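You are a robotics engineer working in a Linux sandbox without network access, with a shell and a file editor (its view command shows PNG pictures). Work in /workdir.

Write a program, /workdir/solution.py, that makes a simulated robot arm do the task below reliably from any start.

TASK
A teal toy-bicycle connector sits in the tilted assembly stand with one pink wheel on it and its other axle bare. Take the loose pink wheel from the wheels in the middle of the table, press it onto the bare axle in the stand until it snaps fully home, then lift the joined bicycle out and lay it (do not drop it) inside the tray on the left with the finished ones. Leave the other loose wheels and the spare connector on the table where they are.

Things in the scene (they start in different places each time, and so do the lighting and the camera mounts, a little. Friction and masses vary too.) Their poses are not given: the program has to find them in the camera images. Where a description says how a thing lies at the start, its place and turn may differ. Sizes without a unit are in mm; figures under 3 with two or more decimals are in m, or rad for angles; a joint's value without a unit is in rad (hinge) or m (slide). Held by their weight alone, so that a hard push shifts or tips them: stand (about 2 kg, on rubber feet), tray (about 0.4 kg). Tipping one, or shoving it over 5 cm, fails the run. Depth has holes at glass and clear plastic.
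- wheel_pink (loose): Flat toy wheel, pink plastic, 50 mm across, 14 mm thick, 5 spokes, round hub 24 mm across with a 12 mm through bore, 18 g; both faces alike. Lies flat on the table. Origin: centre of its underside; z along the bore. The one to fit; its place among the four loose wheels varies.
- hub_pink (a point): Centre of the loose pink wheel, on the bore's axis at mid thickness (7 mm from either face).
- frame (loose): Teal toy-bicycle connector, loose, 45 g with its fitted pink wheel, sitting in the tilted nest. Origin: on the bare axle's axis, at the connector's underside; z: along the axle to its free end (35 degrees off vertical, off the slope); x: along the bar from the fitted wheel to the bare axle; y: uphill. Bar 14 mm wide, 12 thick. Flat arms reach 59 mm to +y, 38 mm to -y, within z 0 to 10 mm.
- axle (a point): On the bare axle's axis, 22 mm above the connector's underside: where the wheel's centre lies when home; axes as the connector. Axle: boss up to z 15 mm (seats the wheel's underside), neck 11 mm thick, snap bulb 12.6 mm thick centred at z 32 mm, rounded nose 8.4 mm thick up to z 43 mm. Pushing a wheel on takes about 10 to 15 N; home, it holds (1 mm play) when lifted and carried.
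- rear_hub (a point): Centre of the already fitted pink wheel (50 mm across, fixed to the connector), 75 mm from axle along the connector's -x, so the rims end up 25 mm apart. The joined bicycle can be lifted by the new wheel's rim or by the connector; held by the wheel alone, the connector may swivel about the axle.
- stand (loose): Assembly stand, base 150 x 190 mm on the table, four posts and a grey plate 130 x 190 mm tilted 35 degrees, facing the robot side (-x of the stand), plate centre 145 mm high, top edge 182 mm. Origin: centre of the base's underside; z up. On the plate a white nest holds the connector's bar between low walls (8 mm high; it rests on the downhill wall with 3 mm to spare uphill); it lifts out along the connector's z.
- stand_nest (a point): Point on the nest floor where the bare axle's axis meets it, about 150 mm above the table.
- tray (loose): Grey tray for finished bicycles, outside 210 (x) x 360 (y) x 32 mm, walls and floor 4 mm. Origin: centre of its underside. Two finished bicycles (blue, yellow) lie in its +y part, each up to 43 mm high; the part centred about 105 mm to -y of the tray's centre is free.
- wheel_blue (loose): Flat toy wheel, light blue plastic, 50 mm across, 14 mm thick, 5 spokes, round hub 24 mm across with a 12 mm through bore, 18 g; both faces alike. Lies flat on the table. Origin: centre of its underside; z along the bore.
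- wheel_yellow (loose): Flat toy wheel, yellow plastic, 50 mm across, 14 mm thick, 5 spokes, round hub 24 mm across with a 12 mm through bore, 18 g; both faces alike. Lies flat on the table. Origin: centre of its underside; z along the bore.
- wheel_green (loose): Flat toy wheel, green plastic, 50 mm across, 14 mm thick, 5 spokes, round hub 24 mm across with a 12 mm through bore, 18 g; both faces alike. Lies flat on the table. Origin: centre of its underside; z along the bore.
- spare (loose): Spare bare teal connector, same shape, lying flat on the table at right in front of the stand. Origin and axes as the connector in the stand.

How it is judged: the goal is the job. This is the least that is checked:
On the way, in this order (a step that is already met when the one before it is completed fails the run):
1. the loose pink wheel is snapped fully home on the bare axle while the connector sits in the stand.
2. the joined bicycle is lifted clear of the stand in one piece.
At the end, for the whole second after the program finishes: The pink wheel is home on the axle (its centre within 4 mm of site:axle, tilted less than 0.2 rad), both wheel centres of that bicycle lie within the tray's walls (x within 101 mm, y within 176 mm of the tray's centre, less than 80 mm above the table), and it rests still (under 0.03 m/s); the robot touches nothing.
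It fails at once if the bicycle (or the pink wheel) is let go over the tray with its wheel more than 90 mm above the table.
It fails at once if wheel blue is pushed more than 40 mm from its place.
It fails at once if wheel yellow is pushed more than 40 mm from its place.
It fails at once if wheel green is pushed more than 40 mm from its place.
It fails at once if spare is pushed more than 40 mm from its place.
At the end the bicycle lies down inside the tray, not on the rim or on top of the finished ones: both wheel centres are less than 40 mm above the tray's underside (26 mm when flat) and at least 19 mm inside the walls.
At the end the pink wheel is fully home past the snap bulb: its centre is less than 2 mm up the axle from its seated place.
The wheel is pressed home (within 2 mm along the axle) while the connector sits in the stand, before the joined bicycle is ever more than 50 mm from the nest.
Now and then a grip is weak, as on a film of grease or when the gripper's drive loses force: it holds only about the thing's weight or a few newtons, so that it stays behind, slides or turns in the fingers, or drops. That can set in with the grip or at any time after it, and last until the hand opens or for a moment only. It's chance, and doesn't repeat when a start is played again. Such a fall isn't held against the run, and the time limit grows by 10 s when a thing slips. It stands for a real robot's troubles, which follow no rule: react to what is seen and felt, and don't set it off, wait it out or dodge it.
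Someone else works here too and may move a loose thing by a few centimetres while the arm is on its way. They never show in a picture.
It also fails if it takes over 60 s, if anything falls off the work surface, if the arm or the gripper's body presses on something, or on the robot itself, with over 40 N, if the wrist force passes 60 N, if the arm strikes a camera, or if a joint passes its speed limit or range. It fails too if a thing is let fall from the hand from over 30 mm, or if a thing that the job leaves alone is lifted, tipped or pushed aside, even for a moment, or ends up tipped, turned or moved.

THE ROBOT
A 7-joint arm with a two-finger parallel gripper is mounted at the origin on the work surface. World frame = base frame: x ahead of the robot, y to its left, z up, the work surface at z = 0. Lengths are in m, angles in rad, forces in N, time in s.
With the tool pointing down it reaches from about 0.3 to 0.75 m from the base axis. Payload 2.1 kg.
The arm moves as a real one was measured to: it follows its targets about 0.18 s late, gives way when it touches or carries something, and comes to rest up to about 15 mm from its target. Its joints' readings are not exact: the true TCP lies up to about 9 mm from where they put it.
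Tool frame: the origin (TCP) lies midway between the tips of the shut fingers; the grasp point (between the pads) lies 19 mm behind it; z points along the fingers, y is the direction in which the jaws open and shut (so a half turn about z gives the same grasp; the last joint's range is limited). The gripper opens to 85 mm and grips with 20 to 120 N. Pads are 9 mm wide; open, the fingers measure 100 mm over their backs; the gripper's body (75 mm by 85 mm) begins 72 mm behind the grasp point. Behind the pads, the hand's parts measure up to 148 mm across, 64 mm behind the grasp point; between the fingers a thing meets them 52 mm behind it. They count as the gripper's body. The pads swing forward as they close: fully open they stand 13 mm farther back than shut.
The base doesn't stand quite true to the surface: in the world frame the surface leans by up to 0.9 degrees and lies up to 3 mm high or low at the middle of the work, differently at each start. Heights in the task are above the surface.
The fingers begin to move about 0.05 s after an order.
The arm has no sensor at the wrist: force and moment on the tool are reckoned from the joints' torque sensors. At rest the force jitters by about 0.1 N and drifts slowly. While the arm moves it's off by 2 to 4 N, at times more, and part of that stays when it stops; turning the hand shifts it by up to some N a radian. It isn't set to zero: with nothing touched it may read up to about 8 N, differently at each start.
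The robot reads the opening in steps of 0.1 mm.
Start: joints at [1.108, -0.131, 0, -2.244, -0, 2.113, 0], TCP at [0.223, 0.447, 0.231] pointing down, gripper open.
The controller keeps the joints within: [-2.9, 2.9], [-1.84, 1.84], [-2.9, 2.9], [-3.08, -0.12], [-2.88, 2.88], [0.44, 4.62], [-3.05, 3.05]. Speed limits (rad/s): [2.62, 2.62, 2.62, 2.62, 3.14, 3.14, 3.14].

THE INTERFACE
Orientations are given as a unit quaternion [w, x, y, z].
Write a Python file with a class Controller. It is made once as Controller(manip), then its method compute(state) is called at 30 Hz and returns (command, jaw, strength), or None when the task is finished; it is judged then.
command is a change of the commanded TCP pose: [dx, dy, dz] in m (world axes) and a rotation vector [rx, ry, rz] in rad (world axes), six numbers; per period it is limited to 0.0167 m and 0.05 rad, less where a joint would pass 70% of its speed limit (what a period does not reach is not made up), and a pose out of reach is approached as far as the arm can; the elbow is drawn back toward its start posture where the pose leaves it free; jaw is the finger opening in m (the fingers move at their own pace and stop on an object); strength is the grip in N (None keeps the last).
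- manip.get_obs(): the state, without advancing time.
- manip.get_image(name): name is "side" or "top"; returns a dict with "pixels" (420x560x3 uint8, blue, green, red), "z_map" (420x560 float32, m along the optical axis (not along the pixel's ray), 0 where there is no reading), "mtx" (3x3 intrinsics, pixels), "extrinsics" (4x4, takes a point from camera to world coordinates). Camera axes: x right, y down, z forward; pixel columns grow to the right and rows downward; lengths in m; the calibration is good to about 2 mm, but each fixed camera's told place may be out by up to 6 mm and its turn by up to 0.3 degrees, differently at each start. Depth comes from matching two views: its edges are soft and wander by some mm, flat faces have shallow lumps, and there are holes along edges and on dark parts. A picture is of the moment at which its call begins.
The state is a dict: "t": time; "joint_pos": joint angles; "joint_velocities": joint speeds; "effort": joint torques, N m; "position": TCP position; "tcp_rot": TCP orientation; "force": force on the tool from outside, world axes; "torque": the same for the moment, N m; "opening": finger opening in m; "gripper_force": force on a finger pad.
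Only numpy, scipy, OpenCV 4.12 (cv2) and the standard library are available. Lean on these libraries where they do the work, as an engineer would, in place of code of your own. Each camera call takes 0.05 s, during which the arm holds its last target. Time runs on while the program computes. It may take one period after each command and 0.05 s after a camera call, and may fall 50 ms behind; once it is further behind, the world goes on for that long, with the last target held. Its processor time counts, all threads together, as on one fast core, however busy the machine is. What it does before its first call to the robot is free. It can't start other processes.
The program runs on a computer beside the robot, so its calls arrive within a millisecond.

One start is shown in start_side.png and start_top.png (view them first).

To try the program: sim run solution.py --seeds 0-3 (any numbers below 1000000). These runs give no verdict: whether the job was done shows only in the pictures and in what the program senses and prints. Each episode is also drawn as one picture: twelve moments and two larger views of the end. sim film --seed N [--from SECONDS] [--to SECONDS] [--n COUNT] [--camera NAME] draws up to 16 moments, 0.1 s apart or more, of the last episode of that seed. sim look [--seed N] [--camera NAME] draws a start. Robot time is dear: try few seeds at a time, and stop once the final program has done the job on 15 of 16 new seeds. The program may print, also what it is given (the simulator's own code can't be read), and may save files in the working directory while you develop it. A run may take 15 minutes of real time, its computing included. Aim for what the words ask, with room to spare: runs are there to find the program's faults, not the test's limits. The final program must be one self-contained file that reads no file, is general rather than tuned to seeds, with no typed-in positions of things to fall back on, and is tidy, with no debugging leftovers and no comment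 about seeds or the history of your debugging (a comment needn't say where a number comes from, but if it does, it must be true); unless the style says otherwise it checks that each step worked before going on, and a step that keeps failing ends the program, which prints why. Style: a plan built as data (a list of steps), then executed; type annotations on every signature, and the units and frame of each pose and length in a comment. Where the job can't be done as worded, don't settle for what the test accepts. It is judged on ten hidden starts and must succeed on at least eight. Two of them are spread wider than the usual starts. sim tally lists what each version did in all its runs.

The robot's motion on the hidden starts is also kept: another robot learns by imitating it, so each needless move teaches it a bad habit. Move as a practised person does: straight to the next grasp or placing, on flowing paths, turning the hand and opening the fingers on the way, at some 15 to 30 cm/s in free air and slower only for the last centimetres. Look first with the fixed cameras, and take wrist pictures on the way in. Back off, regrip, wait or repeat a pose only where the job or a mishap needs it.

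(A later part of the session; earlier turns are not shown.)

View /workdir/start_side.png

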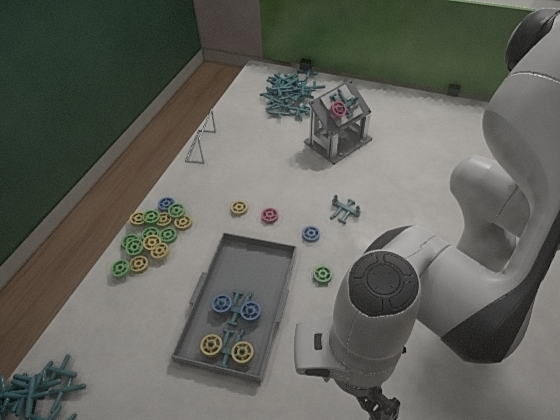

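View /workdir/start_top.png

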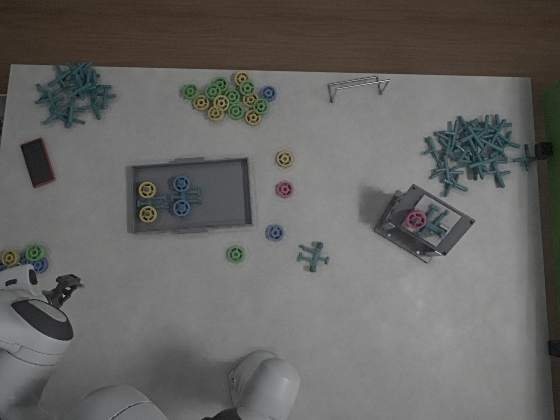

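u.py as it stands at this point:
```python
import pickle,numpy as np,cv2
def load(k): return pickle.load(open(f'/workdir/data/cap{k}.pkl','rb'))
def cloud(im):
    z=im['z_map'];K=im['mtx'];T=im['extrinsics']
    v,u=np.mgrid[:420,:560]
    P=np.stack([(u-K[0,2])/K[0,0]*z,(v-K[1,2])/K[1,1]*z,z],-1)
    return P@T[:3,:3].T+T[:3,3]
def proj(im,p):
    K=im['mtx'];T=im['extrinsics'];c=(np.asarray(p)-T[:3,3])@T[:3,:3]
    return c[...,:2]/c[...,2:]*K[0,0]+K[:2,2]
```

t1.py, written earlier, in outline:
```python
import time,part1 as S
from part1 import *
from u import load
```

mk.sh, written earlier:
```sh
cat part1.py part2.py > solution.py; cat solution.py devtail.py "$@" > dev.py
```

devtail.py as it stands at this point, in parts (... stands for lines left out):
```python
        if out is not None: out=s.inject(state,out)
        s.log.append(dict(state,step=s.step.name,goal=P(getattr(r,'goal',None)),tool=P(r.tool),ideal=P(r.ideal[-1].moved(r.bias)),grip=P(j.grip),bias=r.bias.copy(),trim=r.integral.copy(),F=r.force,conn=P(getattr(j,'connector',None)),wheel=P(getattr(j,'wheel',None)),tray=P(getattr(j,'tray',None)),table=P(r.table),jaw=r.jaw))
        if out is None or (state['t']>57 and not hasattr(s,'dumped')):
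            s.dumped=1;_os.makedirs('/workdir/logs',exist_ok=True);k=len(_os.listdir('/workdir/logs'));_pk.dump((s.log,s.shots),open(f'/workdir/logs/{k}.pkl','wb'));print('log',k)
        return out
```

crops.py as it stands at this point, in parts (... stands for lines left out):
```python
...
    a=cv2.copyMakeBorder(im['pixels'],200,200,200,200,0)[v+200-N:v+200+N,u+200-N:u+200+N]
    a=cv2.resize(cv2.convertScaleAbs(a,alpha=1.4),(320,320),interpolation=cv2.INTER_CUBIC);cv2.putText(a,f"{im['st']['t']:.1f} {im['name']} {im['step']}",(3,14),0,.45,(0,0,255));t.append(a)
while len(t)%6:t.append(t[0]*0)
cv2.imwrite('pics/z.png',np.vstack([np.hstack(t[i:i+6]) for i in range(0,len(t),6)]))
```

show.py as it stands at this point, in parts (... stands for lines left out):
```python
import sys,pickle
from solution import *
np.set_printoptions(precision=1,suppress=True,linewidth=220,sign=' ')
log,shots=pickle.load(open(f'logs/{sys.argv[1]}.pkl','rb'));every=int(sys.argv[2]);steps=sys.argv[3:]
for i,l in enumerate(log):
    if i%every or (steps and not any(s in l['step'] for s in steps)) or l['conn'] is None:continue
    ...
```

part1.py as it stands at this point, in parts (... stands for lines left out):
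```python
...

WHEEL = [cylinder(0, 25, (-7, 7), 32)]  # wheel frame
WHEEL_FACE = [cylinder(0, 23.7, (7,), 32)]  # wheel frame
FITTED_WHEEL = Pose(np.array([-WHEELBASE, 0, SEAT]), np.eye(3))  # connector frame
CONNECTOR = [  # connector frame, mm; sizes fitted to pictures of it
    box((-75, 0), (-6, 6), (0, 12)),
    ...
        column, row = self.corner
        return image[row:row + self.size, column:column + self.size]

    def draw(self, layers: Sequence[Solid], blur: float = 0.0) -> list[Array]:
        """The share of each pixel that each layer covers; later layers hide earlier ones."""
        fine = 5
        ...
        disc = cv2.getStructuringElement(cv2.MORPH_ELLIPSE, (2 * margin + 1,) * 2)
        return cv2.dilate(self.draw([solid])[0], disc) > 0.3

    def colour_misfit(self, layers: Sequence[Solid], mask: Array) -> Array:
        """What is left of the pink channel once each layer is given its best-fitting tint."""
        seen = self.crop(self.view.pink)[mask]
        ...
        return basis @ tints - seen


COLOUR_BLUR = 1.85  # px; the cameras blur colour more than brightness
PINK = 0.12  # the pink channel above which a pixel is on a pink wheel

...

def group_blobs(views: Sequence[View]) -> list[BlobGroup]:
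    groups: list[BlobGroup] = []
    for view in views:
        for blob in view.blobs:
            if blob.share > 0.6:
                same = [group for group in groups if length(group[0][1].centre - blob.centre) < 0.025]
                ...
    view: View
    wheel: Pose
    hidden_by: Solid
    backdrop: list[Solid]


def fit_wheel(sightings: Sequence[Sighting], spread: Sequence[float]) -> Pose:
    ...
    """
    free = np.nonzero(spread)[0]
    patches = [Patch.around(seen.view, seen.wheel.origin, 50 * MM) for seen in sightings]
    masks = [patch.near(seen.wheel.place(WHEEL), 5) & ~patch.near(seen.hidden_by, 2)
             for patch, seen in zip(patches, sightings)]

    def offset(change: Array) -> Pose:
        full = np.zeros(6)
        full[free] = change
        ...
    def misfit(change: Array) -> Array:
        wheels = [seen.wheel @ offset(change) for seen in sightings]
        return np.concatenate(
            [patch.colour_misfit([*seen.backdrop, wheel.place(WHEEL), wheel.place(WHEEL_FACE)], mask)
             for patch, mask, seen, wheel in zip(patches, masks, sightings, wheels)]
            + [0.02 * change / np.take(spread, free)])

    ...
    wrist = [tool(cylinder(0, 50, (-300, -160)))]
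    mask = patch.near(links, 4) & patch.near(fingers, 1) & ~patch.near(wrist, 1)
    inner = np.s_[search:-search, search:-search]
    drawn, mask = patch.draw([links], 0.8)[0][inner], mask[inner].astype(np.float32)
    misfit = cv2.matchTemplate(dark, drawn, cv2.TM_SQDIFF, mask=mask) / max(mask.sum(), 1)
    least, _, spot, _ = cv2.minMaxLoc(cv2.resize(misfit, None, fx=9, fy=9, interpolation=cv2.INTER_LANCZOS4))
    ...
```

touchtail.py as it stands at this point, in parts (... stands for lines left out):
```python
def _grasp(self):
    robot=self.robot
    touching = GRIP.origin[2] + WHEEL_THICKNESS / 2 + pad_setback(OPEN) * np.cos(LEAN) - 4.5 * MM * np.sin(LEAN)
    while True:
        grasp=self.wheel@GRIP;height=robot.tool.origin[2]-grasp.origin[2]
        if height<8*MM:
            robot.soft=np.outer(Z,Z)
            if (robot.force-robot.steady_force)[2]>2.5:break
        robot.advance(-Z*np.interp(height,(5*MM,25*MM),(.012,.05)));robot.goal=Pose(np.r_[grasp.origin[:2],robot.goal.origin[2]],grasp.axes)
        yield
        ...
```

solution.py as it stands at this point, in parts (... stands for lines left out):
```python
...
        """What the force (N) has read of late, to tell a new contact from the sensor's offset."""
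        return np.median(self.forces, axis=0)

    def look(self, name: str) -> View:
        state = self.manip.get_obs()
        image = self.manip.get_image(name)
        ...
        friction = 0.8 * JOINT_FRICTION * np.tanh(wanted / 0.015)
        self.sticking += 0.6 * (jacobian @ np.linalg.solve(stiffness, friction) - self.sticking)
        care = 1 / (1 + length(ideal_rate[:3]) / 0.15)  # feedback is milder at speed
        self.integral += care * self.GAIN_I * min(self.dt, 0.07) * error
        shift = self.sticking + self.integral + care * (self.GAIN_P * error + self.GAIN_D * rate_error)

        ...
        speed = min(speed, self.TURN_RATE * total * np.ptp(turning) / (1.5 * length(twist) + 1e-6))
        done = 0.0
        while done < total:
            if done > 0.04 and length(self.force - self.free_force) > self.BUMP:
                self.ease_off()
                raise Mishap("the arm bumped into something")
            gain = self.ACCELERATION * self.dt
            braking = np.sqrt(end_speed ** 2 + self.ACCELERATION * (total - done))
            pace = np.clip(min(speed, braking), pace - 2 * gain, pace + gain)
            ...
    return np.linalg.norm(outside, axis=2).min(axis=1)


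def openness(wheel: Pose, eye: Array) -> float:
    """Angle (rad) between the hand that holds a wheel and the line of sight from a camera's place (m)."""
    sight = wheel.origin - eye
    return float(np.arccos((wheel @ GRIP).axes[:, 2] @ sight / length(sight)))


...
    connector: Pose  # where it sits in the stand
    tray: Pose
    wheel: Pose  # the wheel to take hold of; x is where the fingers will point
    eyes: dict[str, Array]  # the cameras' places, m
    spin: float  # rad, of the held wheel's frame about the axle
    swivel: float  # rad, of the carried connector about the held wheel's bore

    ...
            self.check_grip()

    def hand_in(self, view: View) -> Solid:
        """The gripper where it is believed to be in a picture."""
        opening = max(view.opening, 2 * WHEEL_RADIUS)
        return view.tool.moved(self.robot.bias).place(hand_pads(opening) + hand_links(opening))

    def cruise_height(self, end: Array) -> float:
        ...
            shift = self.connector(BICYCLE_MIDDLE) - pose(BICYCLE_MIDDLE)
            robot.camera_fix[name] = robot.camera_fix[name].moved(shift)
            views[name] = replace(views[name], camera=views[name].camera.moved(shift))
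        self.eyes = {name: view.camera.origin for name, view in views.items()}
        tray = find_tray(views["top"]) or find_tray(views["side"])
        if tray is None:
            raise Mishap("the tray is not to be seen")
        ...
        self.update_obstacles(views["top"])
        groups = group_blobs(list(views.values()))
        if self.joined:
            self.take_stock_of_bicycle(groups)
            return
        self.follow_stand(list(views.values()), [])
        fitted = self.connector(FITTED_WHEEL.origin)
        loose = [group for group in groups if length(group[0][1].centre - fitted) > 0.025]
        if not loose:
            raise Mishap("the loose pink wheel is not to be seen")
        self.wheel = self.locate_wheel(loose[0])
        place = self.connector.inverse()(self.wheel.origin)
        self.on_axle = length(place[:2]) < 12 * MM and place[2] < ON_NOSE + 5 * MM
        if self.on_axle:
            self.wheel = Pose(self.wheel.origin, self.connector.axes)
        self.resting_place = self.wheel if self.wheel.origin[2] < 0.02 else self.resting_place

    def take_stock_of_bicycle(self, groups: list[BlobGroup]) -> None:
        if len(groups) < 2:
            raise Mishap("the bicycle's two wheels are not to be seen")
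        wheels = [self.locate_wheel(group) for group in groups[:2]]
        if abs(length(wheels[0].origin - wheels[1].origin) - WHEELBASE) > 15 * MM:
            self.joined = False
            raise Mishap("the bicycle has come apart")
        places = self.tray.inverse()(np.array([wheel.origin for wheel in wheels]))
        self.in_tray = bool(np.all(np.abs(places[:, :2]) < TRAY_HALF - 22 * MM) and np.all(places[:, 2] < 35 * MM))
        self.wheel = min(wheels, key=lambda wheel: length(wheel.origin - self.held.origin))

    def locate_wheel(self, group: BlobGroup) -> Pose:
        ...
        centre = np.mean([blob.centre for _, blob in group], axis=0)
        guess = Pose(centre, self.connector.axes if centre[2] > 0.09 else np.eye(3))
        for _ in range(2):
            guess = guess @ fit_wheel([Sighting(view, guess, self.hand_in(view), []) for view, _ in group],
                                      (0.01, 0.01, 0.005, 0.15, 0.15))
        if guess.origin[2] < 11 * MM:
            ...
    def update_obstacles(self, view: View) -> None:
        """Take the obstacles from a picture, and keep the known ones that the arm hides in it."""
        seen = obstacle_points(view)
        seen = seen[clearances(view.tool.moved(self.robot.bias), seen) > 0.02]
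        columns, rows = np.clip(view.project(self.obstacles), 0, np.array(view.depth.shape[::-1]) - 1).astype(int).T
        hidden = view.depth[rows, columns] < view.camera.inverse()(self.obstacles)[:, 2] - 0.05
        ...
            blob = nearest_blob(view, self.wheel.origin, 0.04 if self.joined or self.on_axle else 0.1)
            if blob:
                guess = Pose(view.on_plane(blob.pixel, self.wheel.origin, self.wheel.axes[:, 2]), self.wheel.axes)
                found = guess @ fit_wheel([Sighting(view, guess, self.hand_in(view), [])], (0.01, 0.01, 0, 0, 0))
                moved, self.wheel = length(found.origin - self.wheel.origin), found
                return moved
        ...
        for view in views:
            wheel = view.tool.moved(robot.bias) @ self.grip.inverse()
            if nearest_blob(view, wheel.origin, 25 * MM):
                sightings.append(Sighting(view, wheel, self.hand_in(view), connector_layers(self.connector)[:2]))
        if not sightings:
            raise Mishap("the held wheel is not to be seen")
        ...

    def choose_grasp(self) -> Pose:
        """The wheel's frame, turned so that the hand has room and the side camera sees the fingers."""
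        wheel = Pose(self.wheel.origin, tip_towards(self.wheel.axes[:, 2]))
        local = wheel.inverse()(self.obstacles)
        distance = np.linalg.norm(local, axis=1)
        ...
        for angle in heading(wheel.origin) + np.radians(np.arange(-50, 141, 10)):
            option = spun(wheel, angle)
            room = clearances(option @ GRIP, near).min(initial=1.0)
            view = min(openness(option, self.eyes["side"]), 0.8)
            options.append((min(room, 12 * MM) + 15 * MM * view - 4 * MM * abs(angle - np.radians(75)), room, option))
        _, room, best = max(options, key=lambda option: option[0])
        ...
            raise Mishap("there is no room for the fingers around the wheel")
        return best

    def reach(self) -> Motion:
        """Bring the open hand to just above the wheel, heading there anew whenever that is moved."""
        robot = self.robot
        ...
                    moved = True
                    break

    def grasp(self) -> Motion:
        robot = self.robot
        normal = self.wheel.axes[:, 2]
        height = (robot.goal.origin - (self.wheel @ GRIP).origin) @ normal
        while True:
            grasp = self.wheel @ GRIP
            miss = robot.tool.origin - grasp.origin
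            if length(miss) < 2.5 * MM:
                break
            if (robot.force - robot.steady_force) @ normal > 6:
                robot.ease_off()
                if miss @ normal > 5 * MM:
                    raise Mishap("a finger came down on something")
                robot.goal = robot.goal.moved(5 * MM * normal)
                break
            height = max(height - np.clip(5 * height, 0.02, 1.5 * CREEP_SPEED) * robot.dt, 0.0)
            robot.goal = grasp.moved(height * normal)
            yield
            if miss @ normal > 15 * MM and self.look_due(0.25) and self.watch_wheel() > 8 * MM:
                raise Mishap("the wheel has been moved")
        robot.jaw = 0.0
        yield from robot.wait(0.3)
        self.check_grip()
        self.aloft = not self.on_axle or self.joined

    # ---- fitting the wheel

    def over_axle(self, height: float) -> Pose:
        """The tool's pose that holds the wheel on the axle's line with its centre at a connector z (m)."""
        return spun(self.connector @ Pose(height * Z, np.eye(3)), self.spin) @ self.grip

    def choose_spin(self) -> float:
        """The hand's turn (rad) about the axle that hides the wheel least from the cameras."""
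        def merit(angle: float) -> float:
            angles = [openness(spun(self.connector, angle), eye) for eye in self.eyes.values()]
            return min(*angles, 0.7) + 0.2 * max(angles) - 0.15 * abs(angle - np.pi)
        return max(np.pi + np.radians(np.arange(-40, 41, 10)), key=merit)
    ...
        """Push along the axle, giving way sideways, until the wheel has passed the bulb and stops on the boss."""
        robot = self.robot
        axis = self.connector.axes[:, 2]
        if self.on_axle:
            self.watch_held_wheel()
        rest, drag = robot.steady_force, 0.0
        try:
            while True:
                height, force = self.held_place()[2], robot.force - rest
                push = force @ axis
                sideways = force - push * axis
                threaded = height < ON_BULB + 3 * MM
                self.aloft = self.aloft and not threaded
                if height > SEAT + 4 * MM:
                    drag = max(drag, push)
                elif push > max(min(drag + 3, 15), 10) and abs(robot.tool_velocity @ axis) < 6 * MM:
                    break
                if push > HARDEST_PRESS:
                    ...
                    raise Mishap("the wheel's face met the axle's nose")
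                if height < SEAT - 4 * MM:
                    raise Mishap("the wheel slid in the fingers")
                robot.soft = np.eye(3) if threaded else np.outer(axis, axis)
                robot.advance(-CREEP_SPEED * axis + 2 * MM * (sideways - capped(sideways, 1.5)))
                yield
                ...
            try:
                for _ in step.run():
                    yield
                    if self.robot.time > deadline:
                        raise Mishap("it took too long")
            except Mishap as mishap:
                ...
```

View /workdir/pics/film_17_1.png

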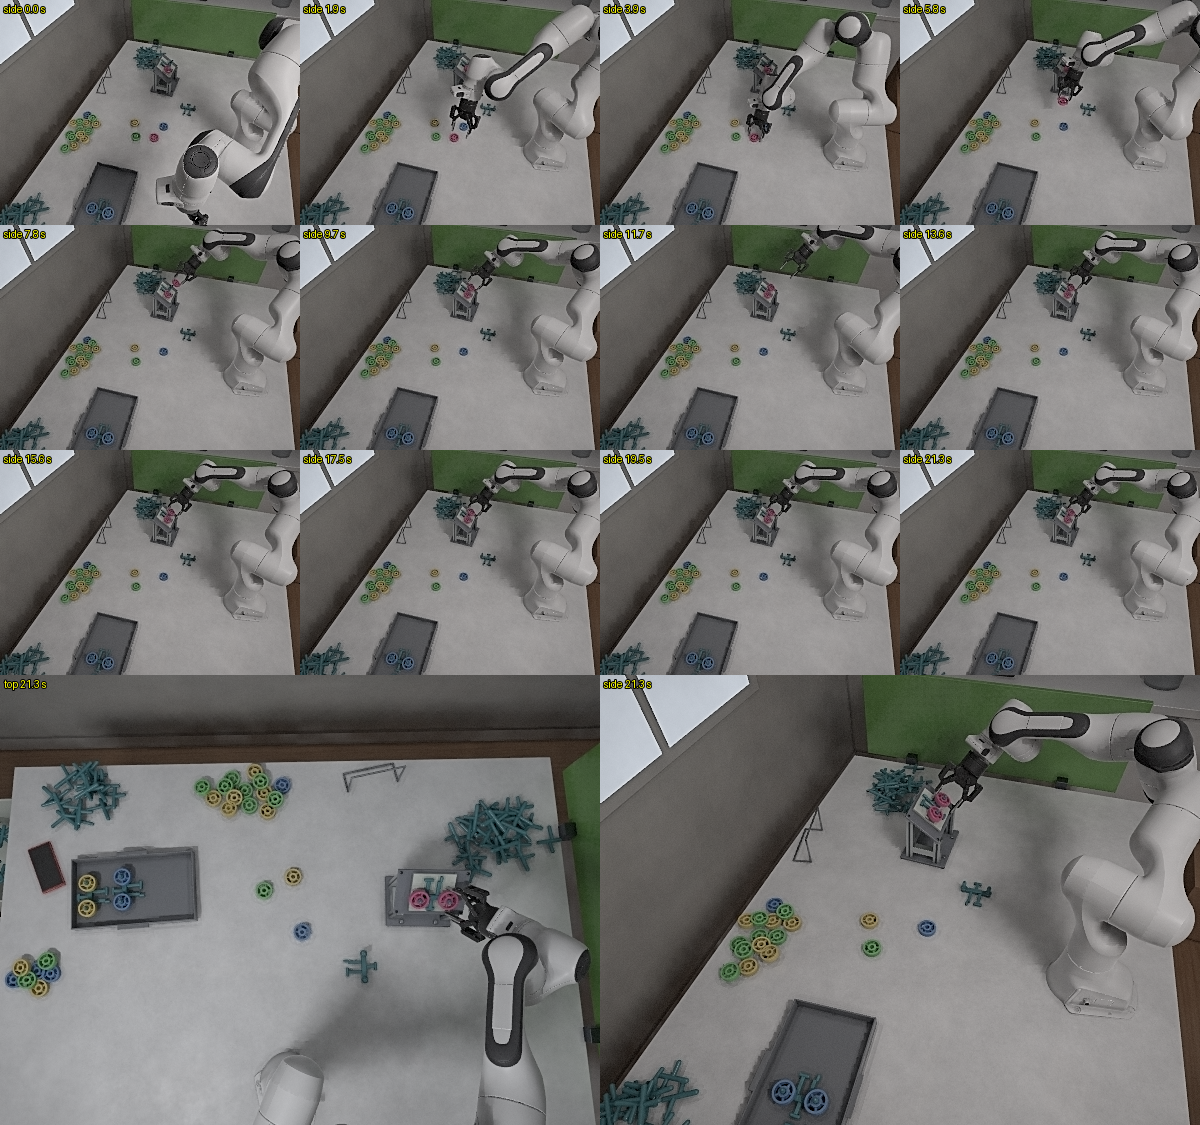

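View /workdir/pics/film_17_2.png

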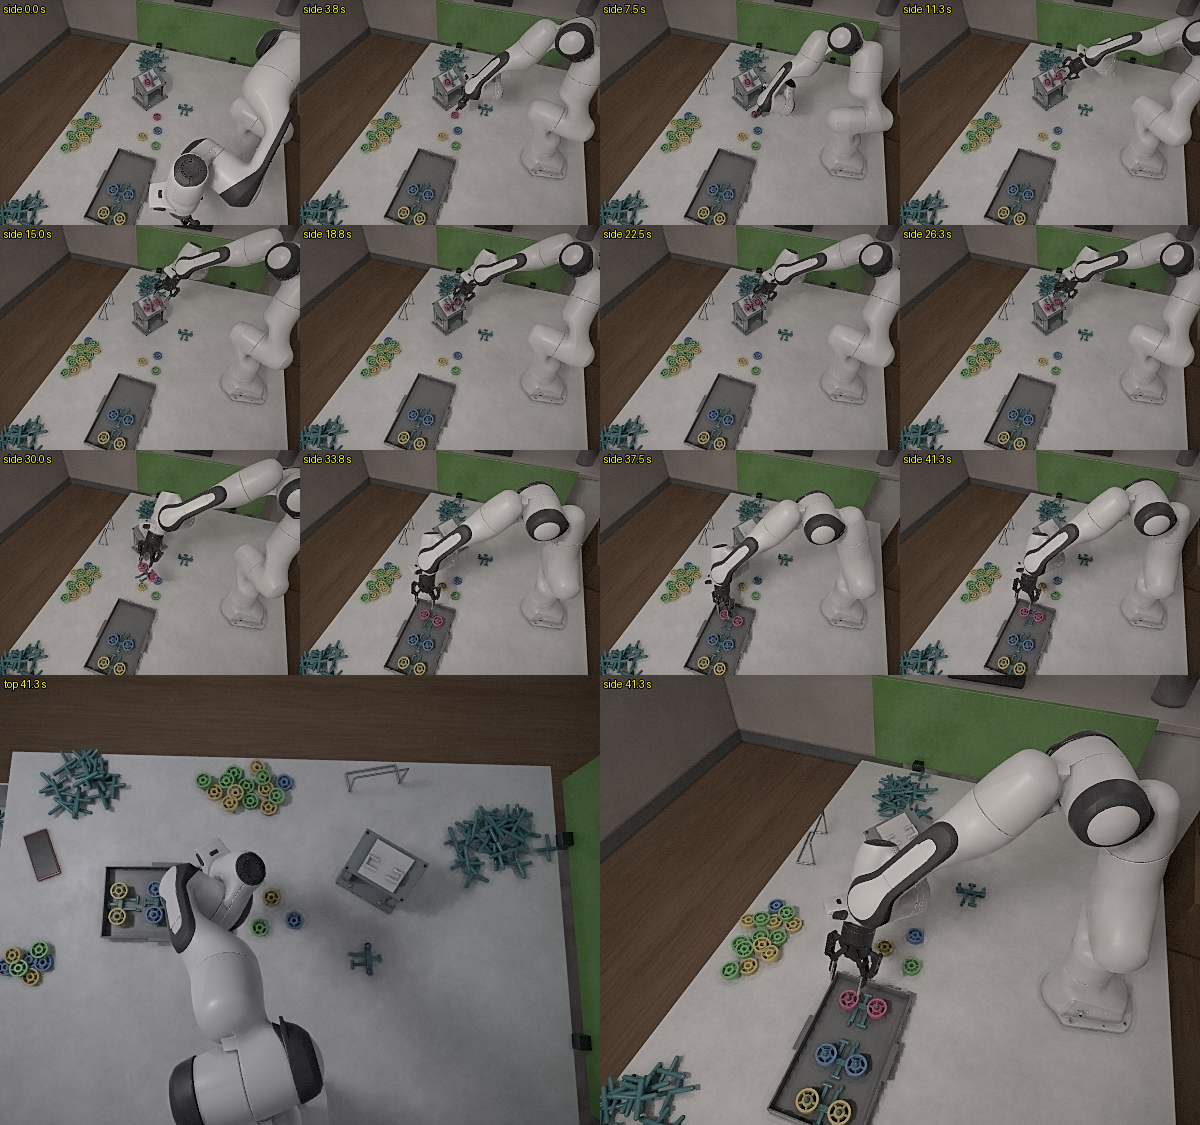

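```bash
cd /workdir; rm logs/2.pkl; cat > devtail.py <<'E'


# ---- development logging wrapper
import pickle as _pk, os as _os, traceback as _tb
_Base=Controller
class _Spy:
    def __init__(s,m,c): s.m=m;s.c=c;s.n=0
    def get_obs(s): s.st=s.m.get_obs();return s.st
    def get_image(s,n):
        im=s.m.get_image(n);r=s.c.robot;s.n+=1
        _pk.dump(dict(im,name=n,st=s.st,step=s.c.step.name,bias=r.bias.copy(),fix={k:(p.origin,p.axes) for k,p in r.camera_fix.items()}),open(f'{s.c.dir}/s{s.n:03d}.pkl','wb'));return im
class Controller(_Base):
    def __init__(s,m):
        k=len(_os.listdir('/workdir/logs'))
        while 1:
            try: s.dir=f'/workdir/logs/{k}';_os.mkdir(s.dir);break
            except FileExistsError: k+=1
        print('log',k);s.f=open(s.dir+'/log.pkl','wb');super().__init__(_Spy(m,s))
    def inject(s,state,out): return out
    def compute(s,state):
        try: out=super().compute(state)
        except Exception: print(_tb.format_exc());out=None
        r,j=s.robot,s.job
        P=lambda p:None if p is None else (p.origin.copy(),p.axes.copy())
        if out is not None: out=s.inject(state,out)
        _pk.dump(dict(state,step=s.step.name,goal=P(r.goal),tool=P(r.tool),ideal=P(r.ideal[-1].moved(r.bias)),grip=P(j.grip),bias=r.bias.copy(),trim=r.integral.copy(),F=r.force,conn=P(getattr(j,'connector',None)),wheel=P(getattr(j,'wheel',None)),tray=P(getattr(j,'tray',None)),table=P(r.table),jaw=r.jaw),s.f);s.f.flush()
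        return out
E
cat >> u.py <<'E'
import glob,os
def rd(k):
    if os.path.exists(f'/workdir/logs/{k}.pkl'):return pickle.load(open(f'/workdir/logs/{k}.pkl','rb'))
    f=open(f'/workdir/logs/{k}/log.pkl','rb');log=[]
    try:
        while 1:log.append(pickle.load(f))
    except Exception:pass
    return log,[pickle.load(open(p,'rb')) for p in sorted(glob.glob(f'/workdir/logs/{k}/s*.pkl'))]
def mkview(im,log):
    from solution import View,Pose,Rotation
    T=im['extrinsics'];st=im['st'];tb=Pose(*log[-1]['table'])
    return View(im['pixels'],im['z_map'],im['mtx'],Pose(*im['fix'][im['name']])@Pose(T[:3,3],T[:3,:3]),tb.inverse()@Pose(st['position'],Rotation.from_quat(st['tcp_rot'],scalar_first=True).as_matrix()),st['opening'])
E
sed -i "s/log,shots=pickle.load(open(f'logs\/{sys.argv\[1\]}.pkl','rb'))/from u import rd;log,shots=rd(sys.argv[1])/" show.py crops.py
cat > t5.py <<'E'
import sys
from solution import *
from u import *
np.set_printoptions(precision=1,suppress=True,linewidth=220,sign=' ')
t=[]
for k in sys.argv[1:]:
  log,shots=rd(k);C=Pose(*[l for l in log if 'line' in l['step']][0]['conn'])
  sh=[s for s in shots if 'line' in s['step'] or 'press' in s['step']];b=[l for l in log if 'press' in l['step']][0]['bias']
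  for i in range(0,len(sh),2):
    S=[];s=f"{k} {sh[i]['st']['t']:.1f} "
    for im in sh[i:i+2]:
        v=mkview(im,log);tool=v.tool.moved(b);w=tool@GRIP.inverse();S.append(Sighting(v,w,tool.place(hand_pads(.05)+hand_links(.05)),connector_layers(C)[:2]))
        o=fit_wheel(S[-1:],(.01,.01,0,0,0));s+=f" {im['name']} {C.axes.T@w.axes@o.origin*1e3} {C.axes.T@(v.camera.origin-w.origin)/length(v.camera.origin-w.origin)*100}"
    o=fit_wheel(S,(.005,.005,.004,0,0));o2=fit_wheel(S,(.005,.005,.004,0,.3));print(s,'h',round(C.inverse()(w.origin)[2]*1e3,1),'both',C.axes.T@w.axes@o.origin*1e3,'tilt',C.axes.T@w.axes@o2.origin*1e3,np.degrees(turn_between(np.eye(3),o2.axes)[1]).round(1))
    for e in S:
        p=Patch.around(e.view,e.wheel.origin,.05);w=e.wheel@o;m=p.near(e.wheel.place(WHEEL),5)&~p.near(e.hidden_by,2);r=np.zeros(m.shape);r[m]=p.colour_misfit([*e.backdrop,w.place(WHEEL),w.place(WHEEL_FACE)],m)
        a=cv2.resize(cv2.convertScaleAbs(p.crop(e.view.pixels),alpha=1.4),(320,320),interpolation=cv2.INTER_CUBIC)
        for P in w.place(WHEEL)+e.hidden_by[:2]:cv2.polylines(a,[cv2.convexHull(((e.view.project(P)-p.corner+.5)*320/p.size).astype('i4'))],True,(0,255,0))
        t+=[a]+[cv2.cvtColor(cv2.resize(np.clip(128+x,0,255).astype('u1'),(320,320),interpolation=0),cv2.COLOR_GRAY2BGR) for x in(p.crop(e.view.pink)*300*np.where(m,1,.5),r*900)]
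cv2.imwrite('pics/z.png',np.vstack([np.hstack(t[i:i+6]) for i in range(0,len(t),6)]))
E
python3 t5.py 0 1; python3 -c "
from t1 import *
v=views(load(0)['imgs'][0])['side'];P=v.cloud(2);k=(P[:,2]>.03)&(P[:,1]<-.62)&(P[:,0]>0)&(P[:,0]<.7);print(np.percentile(P[k],[1,20,50,80,99],axis=0)*1e3)
v=views(load(0)['imgs'][0])['top'];P=v.cloud(2);k=(P[:,2]>.03)&(P[:,1]<-.62)&(P[:,0]>0)&(P[:,0]<.7);print(np.percentile(P[k],[1,20,50,80,99],axis=0)*1e3)"
```

View /workdir/pics/z.png

```text
0 6.5  top [-0.4 -0.  -0. ] [-1.2 37.2 92.8] side [ 0.4  0.5  0. ] [-35.5 -20.2  91.3] h 80.4 both [-0.1  0.4  1.5] tilt [ 0.1  0.2  0.7] 10.4
0 7.0  top [-0.3  0.1  0. ] [-0.8 37.9 92.5] side [ 0.6 -0.2 -0. ] [-34.9 -18.2  91.9] h 65.5 both [ 0.1 -0.1  0.9] tilt [ 0.4 -0.   0.1] 9.1
0 11.4  top [-0.3 -1.4 -0. ] [-1.  35.1 93.6] side [ 2.5  0.9 -0. ] [-33.6 -19.   92.2] h 16.6 both [ 0.2 -0.   4.2] tilt [-0.3  0.2  4.6] 7.1
1 7.8  top [-0.4 -1.1  0. ] [-22.6  36.1  90.5] side [ 2.4  0.2 -0. ] [-73.8   6.8  67.2] h 86.3 both [-1.2  0.4  3.2] tilt [-1.1  0.6  3.2] -2.5
1 8.3  top [-0.1 -0.8  0. ] [-22.2  35.6  90.8] side [ 0.  0.  0.] [-73.    6.8  68. ] h 66.2 both [-0. -0.  0.] tilt [ 0.   0.   0.1] -3.2
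1 10.0  top [ 0.3 -1.7 -0. ] [-21.4  34.   91.6] side [ 2.1  1.  -0. ] [-71.2   6.5  69.9] h 18.6 both [-0.6  0.2  3.1] tilt [ 0.   0.2  1.3] -7.9
[[   5.  -909.9   31.9]
 [ 109.7 -879.6   95.1]
 [ 293.9 -874.9  188.6]
 [ 519.  -870.6  270.5]
 [ 691.6 -851.6  332.7]]
[[ 229.4 -884.2   30.3]
 [ 437.6 -880.4   36.1]
 [ 581.2 -878.    48.3]
 [ 656.2 -874.7   69.5]
 [ 697.8 -627.    92.5]]
```

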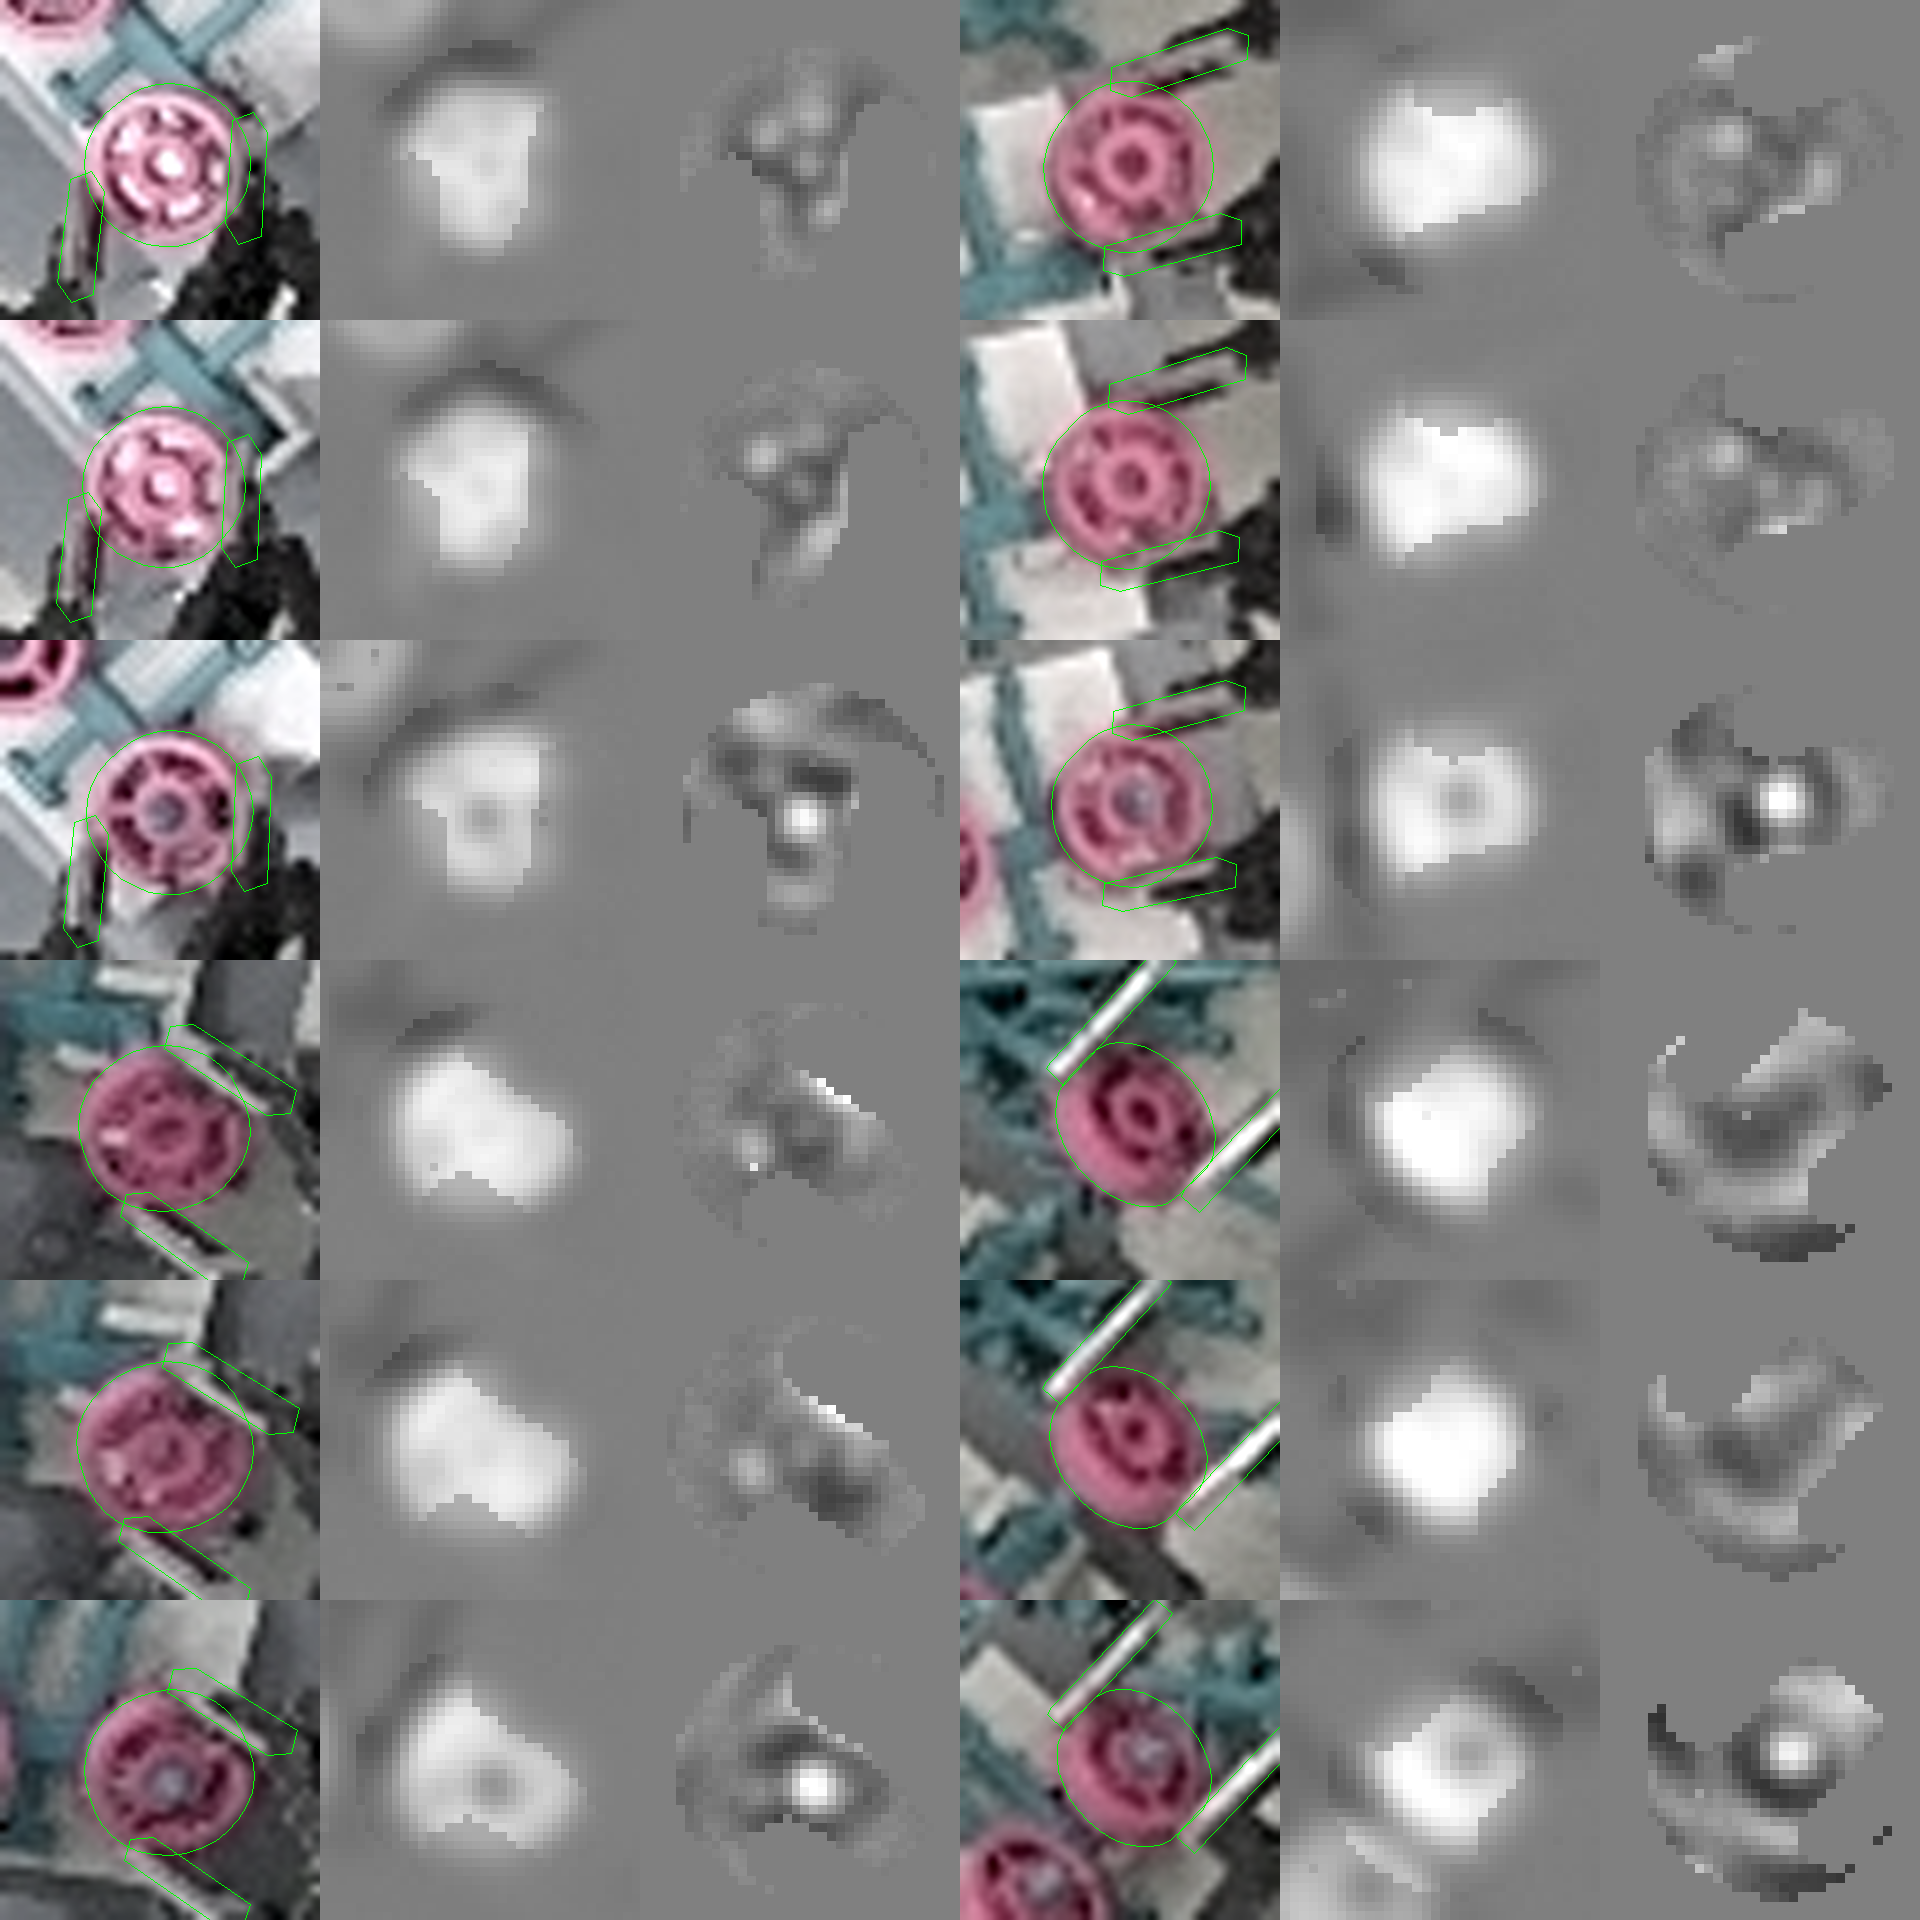

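```bash
cd /workdir; cat > ed.py <<'E'
def edit(path,*pairs):
    s=open(path).read()
    for p in pairs:
        if len(p)==2:
            assert s.count(p[0])==1,(s.count(p[0]),p[0]);s=s.replace(*p)
        else:
            a=s.index(p[0]);b=s.index(p[1],a);s=s[:a]+p[2]+s[b:]
    open(path,'w').write(s)
E
python3 - <<'E'
from ed import edit
edit('part1.py',
("    def draw(self","    def near(",'''    def draw(self, layers: Sequence[Solid]) -> list[Array]:
        """The share of each pixel that each layer covers; later layers hide earlier ones."""
        fine = 5
        canvas = np.zeros((self.size * fine,) * 2, np.uint8)
        for label, solid in enumerate(layers, 1):
            for piece in solid:
                corners = ((self.view.project(piece) - self.corner + 0.5) * fine - 0.5) * 16
                cv2.fillConvexPoly(canvas, cv2.convexHull(corners.astype(np.int32)), label, cv2.LINE_8, 4)
        return [cv2.resize(cv2.inRange(canvas, label, label), (self.size,) * 2, interpolation=cv2.INTER_AREA)
                / np.float32(255) for label in range(1, len(layers) + 1)]

'''),
("    def colour_misfit","COLOUR_BLUR = 1.85",'''    def colour_misfit(self, layers: Sequence[Solid], mask: Array, veil: Array | float = 0.0,
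                      backdrop: View | None = None) -> Array:
        """What is left of the pink channel once each layer is given its best-fitting tint.

        veil is the share of each pixel that something grey hides; backdrop is a picture without the layers.
        """
        shares = [cv2.GaussianBlur(share * (1 - veil), (0, 0), COLOUR_BLUR)[mask] for share in self.draw(layers)]
        if backdrop:
            shares.append((self.crop(backdrop.pink) * (1 - veil))[mask] * (1 - sum(shares)))
        seen = self.crop(self.view.pink)[mask]
        basis = np.column_stack([*shares, np.ones(len(seen))])
        tints = np.linalg.solve(basis.T @ basis + 1e-3 * np.eye(basis.shape[1]), basis.T @ seen)
        return basis @ tints - seen


'''),
("    drawn, mask = patch.draw([links], 0.8)[0][inner], mask[inner].astype(np.float32)","    drawn, mask = cv2.GaussianBlur(patch.draw([links])[0], (0, 0), 0.8)[inner], mask[inner].astype(np.float32)"),
("    backdrop: list[Solid]\n","    backdrop: View | None = None  # the same camera's picture before the wheel came\n"),
("    masks = [patch.near(seen.wheel.place(WHEEL), 5)","    def offset",'''    veils = [patch.draw([seen.hidden_by])[0] for patch, seen in zip(patches, sightings)]
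    masks = [patch.near(seen.wheel.place(WHEEL), 5) & (veil < 0.5) for patch, seen, veil in zip(patches, sightings, veils)]

'''),
('''            [patch.colour_misfit([*seen.backdrop, wheel.place(WHEEL), wheel.place(WHEEL_FACE)], mask)
             for patch, mask, seen, wheel in zip(patches, masks, sightings, wheels)]''','''            [patch.colour_misfit([wheel.place(part) for part in (WHEEL, WHEEL_FACE, WHEEL_BORE)], mask, veil, seen.backdrop)
             for patch, mask, veil, seen, wheel in zip(patches, masks, veils, sightings, wheels)]'''),
("FITTED_WHEEL = Pose","WHEEL_BORE = [cylinder(0, 6, (7, 14))]  # wheel frame: shows the bore or the axle's nose\nFITTED_WHEEL = Pose"),
)
edit('part2.py',
("        return view.tool.moved(self.robot.bias).place(hand_pads(opening) + hand_links(opening))",'''        tool = view.tool.moved(self.robot.bias)
        near_pad = hand_pads(opening)[int(tool.inverse()(view.camera.origin)[1] > 0)]
        return tool.place([near_pad, *hand_links(opening)])'''),
('"""The gripper where it is believed to be in a picture."""','"""The parts of the gripper that may hide a wheel between the fingers in a picture."""'),
("Sighting(view, guess, self.hand_in(view), []) for","Sighting(view, guess, self.hand_in(view)) for"),
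("Sighting(view, guess, self.hand_in(view), [])],","Sighting(view, guess, self.hand_in(view))],"),
("        for view in views:\n            wheel = view.tool","        for name, view in zip(CAMERAS, views):\n            wheel = view.tool"),
("connector_layers(self.connector)[:2]))","self.first_views[name]))"),
("        self.eyes = {name: view.camera.origin for name, view in views.items()}\n","        self.first_views = views\n"),
("    eyes: dict[str, Array]  # the cameras' places, m\n","    first_views: dict[str, View]\n"),
('openness(option, self.eyes["side"])','openness(option, self.first_views["side"])'),
("openness(spun(self.connector, angle), eye) for eye in self.eyes.values()","openness(spun(self.connector, angle), view) for view in self.first_views.values()"),
("def openness","    return float(np.arccos",'''def openness(wheel: Pose, view: View) -> float:
    """Angle (rad) between the hand that holds a wheel and a camera's line of sight to it."""
    sight = wheel.origin - view.camera.origin
'''),
('''            self.take_stock_of_bicycle(groups)
            return
        self.follow_stand(list(views.values()), [])
''','''            self.take_stock_of_bicycle(groups)
        else:
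            self.follow_stand(list(views.values()), [])
            self.take_stock_of_wheel(groups)
        place = self.connector.inverse()(self.wheel.origin)
        self.on_axle = length(place[:2]) < 12 * MM and place[2] < ON_NOSE + 5 * MM
        if self.on_axle:
            self.wheel = Pose(self.wheel.origin, self.connector.axes)
        self.obstacles = self.obstacles[np.linalg.norm(self.obstacles - self.wheel.origin, axis=1) > 36 * MM]

    def take_stock_of_wheel(self, groups: list[BlobGroup]) -> None:
'''),
("        place = self.connector.inverse()(self.wheel.origin)\n        self.on_axle = length(place[:2]) < 12 * MM and place[2] < ON_NOSE + 5 * MM\n        if self.on_axle:\n            self.wheel = Pose(self.wheel.origin, self.connector.axes)\n        self.resting_place = self.wheel if self.wheel.origin[2] < 0.02 else self.resting_place\n","        if self.wheel.origin[2] < WHEEL_THICKNESS:\n            self.resting_place = self.wheel\n"),
("seen) > 0.02]","seen) > 0.04]"),
("        wheel = Pose(self.wheel.origin, tip_towards","    def reach(",'''        if self.on_axle:
            return spun(Pose(self.wheel.origin, self.connector.axes), self.choose_spin())
        wheel = Pose(self.wheel.origin, tip_towards(self.wheel.axes[:, 2]))
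        local = wheel.inverse()(self.obstacles)
        near = self.obstacles[(np.linalg.norm(local, axis=1) < 0.3) & (local[:, 2] > 0)]

        def merit(angle: float) -> float:
            room = clearances(spun(wheel, angle) @ GRIP, near).min(initial=12 * MM)
            view = min(openness(spun(wheel, angle), self.first_views["side"]), 0.8)
            return room + 15 * MM * view - 4 * MM * abs(angle - np.radians(75))

        return spun(wheel, max(heading(wheel.origin) + np.radians(np.arange(-50, 141, 10)), key=merit))

'''),
("    def grasp(self)","    # ---- fitting",'''    def grasp(self) -> Motion:
        """Lower the fingers around the wheel and close them."""
        robot = self.robot
        normal = self.wheel.axes[:, 2]
        height = (robot.goal.origin - (self.wheel @ GRIP).origin) @ normal
        while True:
            grasp = self.wheel @ GRIP
            miss = robot.tool.origin - grasp.origin
            if miss @ normal > 15 * MM:
                rest = robot.steady_force
            if length(miss) < 2.5 * MM:
                break
            if (robot.force - rest) @ normal > 7:
                robot.ease_off()
                if miss @ normal > 5 * MM:
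                    raise Mishap("a finger came down on something")
                robot.goal = robot.goal.moved(5 * MM * normal)
                break
            height = max(height - np.clip(5 * height, 0.02, 1.5 * CREEP_SPEED) * robot.dt, 0.0)
            robot.goal = grasp.moved(height * normal)
            yield
            if miss @ normal > 15 * MM and self.look_due(0.25) and self.watch_wheel() > 8 * MM:
                raise Mishap("the wheel has been moved")
        robot.jaw = 0.0
        yield from robot.wait(0.3)
        self.check_grip()
        self.aloft = not self.on_axle or self.joined

'''),
("        height = (robot.goal.origin - (self.wheel @ GRIP).origin) @ normal\n","        height, rest = (robot.goal.origin - (self.wheel @ GRIP).origin) @ normal, robot.steady_force\n"),
("                height, force = self.held_place()[2], robot.force - rest","                robot.soft = np.eye(3) if",'''                height, force = self.held_place()[2], robot.lasting_force - rest
                push = force @ axis
                sideways = force - push * axis
                threaded = height < ON_BULB + 3 * MM
                self.aloft = self.aloft and not threaded
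                if height > SEAT + 5 * MM:
                    drag = max(drag, push)
                elif push > np.clip(drag + 3, 10, 15) and abs(robot.tool_velocity @ axis) < 6 * MM:
                    break
                if push > HARDEST_PRESS:
                    break
                if push > 9 and not threaded:
                    raise Mishap("the wheel's face met the axle's nose")
                if height < SEAT - 8 * MM:
                    raise Mishap("the wheel slid in the fingers")
'''),
("    def look(self","    def look(self",'''    @property
    def lasting_force(self) -> Array:
        """The force (N) without the spike of a short knock."""
        return np.median(list(self.forces)[-3:], axis=0)

    def check_force(self, limit: float) -> None:
        """Stop pushing if the force has grown past a limit (N)."""
        if length(self.lasting_force - self.free_force) > limit:
            self.ease_off()
            raise Mishap("the arm met too much resistance")

'''),
('''            if done > 0.04 and length(self.force - self.free_force) > self.BUMP:
                self.ease_off()
                raise Mishap("the arm bumped into something")
''','''            if done > 0.04:
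                self.check_force(self.BUMP)
'''),
("        self.integral += care *","        touching = length(self.force - self.free_force) > 12\n        self.integral += (not touching) * care *"),
("                    if self.robot.time > deadline:","                    if self.robot.time > deadline - step.time_limit + 0.5:\n                        self.robot.check_force(FORCE_LIMIT)\n                    if self.robot.time > deadline:"),
("TRIES = 4","FORCE_LIMIT = 32.0  # N, at which any step stops\nTRIES = 4"),
('''        while True:
            height = self.held.origin[2] - wheel.origin[2]
            if (robot.force - robot.steady_force)[2] > (3 if height < 10 * MM else 7) or height < -8 * MM:
''','''        rest = robot.steady_force
        while True:
            height = self.held.origin[2] - wheel.origin[2]
            if height > 10 * MM:
                rest = robot.steady_force
            if (robot.force - rest)[2] > (3.5 if height < 10 * MM else 7) or height < -8 * MM:
'''),
)
edit('touchtail.py',("    robot=self.robot\n","    robot=self.robot\n    if self.wheel.origin[2]>.008:\n        yield from _g0(self);return\n"),("def _grasp","_g0=Job.grasp\ndef _grasp"),("        if height<8*MM:","        if height>6*MM:rest=robot.steady_force\n        else:"),("robot.steady_force)[2]>2.5","rest)[2]>3"))
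edit('t5.py',("S.append(Sighting(v,w,tool.place(hand_pads(.05)+hand_links(.05)),connector_layers(C)[:2]))","S.append(Sighting(v,w,tool.place([hand_pads(.05)[int(tool.inverse()(v.camera.origin)[1]>0)]]+hand_links(.05)),mkview([x for x in shots if x['name']==im['name']][1],log)))"),
("m=p.near(e.wheel.place(WHEEL),5)&~p.near(e.hidden_by,2);r=np.zeros(m.shape);r[m]=p.colour_misfit([*e.backdrop,w.place(WHEEL),w.place(WHEEL_FACE)],m)","ve=p.draw([e.hidden_by])[0];m=p.near(e.wheel.place(WHEEL),5)&(ve<.5);r=np.zeros(m.shape);r[m]=p.colour_misfit([w.place(x) for x in(WHEEL,WHEEL_FACE,WHEEL_BORE)],m,ve,e.backdrop)"))
E
sh mk.sh touchtail.py; python3 t5.py 0 1;  sim run dev.py --seeds 1-2
```

```text
0 6.5  top [ 0.2 -0.8  0. ] [-1.2 37.2 92.8] side [ 1.1  1.2  0. ] [-35.5 -20.2  91.3] h 80.4 both [ 0.1  0.5  2.8] tilt [ 0.1  0.4  2.6] 12.0
0 7.0  top [ 0.1 -1.4  0. ] [-0.8 37.9 92.5] side [ 1.3  0.5 -0. ] [-34.9 -18.2  91.9] h 65.5 both [ 0.1 -0.1  3.1] tilt [ 0.1 -0.1  3.1] 5.6
0 11.4  top [ 0.  -0.5 -0. ] [-1.  35.1 93.6] side [ 1.6  0.5 -0. ] [-33.6 -19.   92.2] h 16.6 both [ 0.4  0.1  2.1] tilt [ 0.5  0.1  2.1] 1.4
1 7.8  top [-0.4 -1.6  0. ] [-22.6  36.1  90.5] side [ 2.4  0.5 -0. ] [-73.8   6.8  67.2] h 86.3 both [-1.4  0.4  3.8] tilt [-1.4  0.5  3.7] -2.5
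1 8.3  top [ 0.1 -1.2  0. ] [-22.2  35.6  90.8] side [ 2.1  0.9 -0. ] [-73.    6.8  68. ] h 66.2 both [-0.5  0.2  2. ] tilt [-0.4  0.3  2.3] -3.8
1 10.0  top [-0.3 -1.  -0. ] [-21.4  34.   91.6] side [ 1.1  1.2 -0. ] [-71.2   6.5  69.9] h 18.6 both [-1.1  0.7  2.5] tilt [-1.4  0.9  2.9] -4.9
seed 1: ran (22.62 s, 0.09 s of it while the program computed)
  peaks (forces smoothed over 0.04 s; joint_speed as a share of its limit): {'wrist_N': 14.88, 'joint_speed': 0.64}
  printed:
    log 2
    touch: believed tip height mm 0.7 bias [-1.   6.2 -0.9] yaw 76
    14.1 s, could not lay the bicycle down: it came down on something
    16.2 s, could not lay the bicycle down: it came down on something
    18.3 s, could not lay the bicycle down: it came down on something
    21.3 s, could not lay the bicycle down: it came down on something
    Giving up after 4 tries.
seed 2: ran (15.32 s, 0.11 s of it while the program computed)
  peaks (forces smoothed over 0.04 s; joint_speed as a share of its limit): {'wrist_N': 17.01, 'joint_speed': 0.6}; upsets: ['wheel_pink was moved 19 mm at 2.5 s']
  printed:
    log 3
    touch: believed tip height mm 1.1 bias [9.3 6.5 0.1] yaw 65
    14.0 s, the bicycle lies in the tray.
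seed 1 drawn, picture: /workdir/pics/film_19_1.png
seed 2 drawn, picture: /workdir/pics/film_19_2.png
2 run
```

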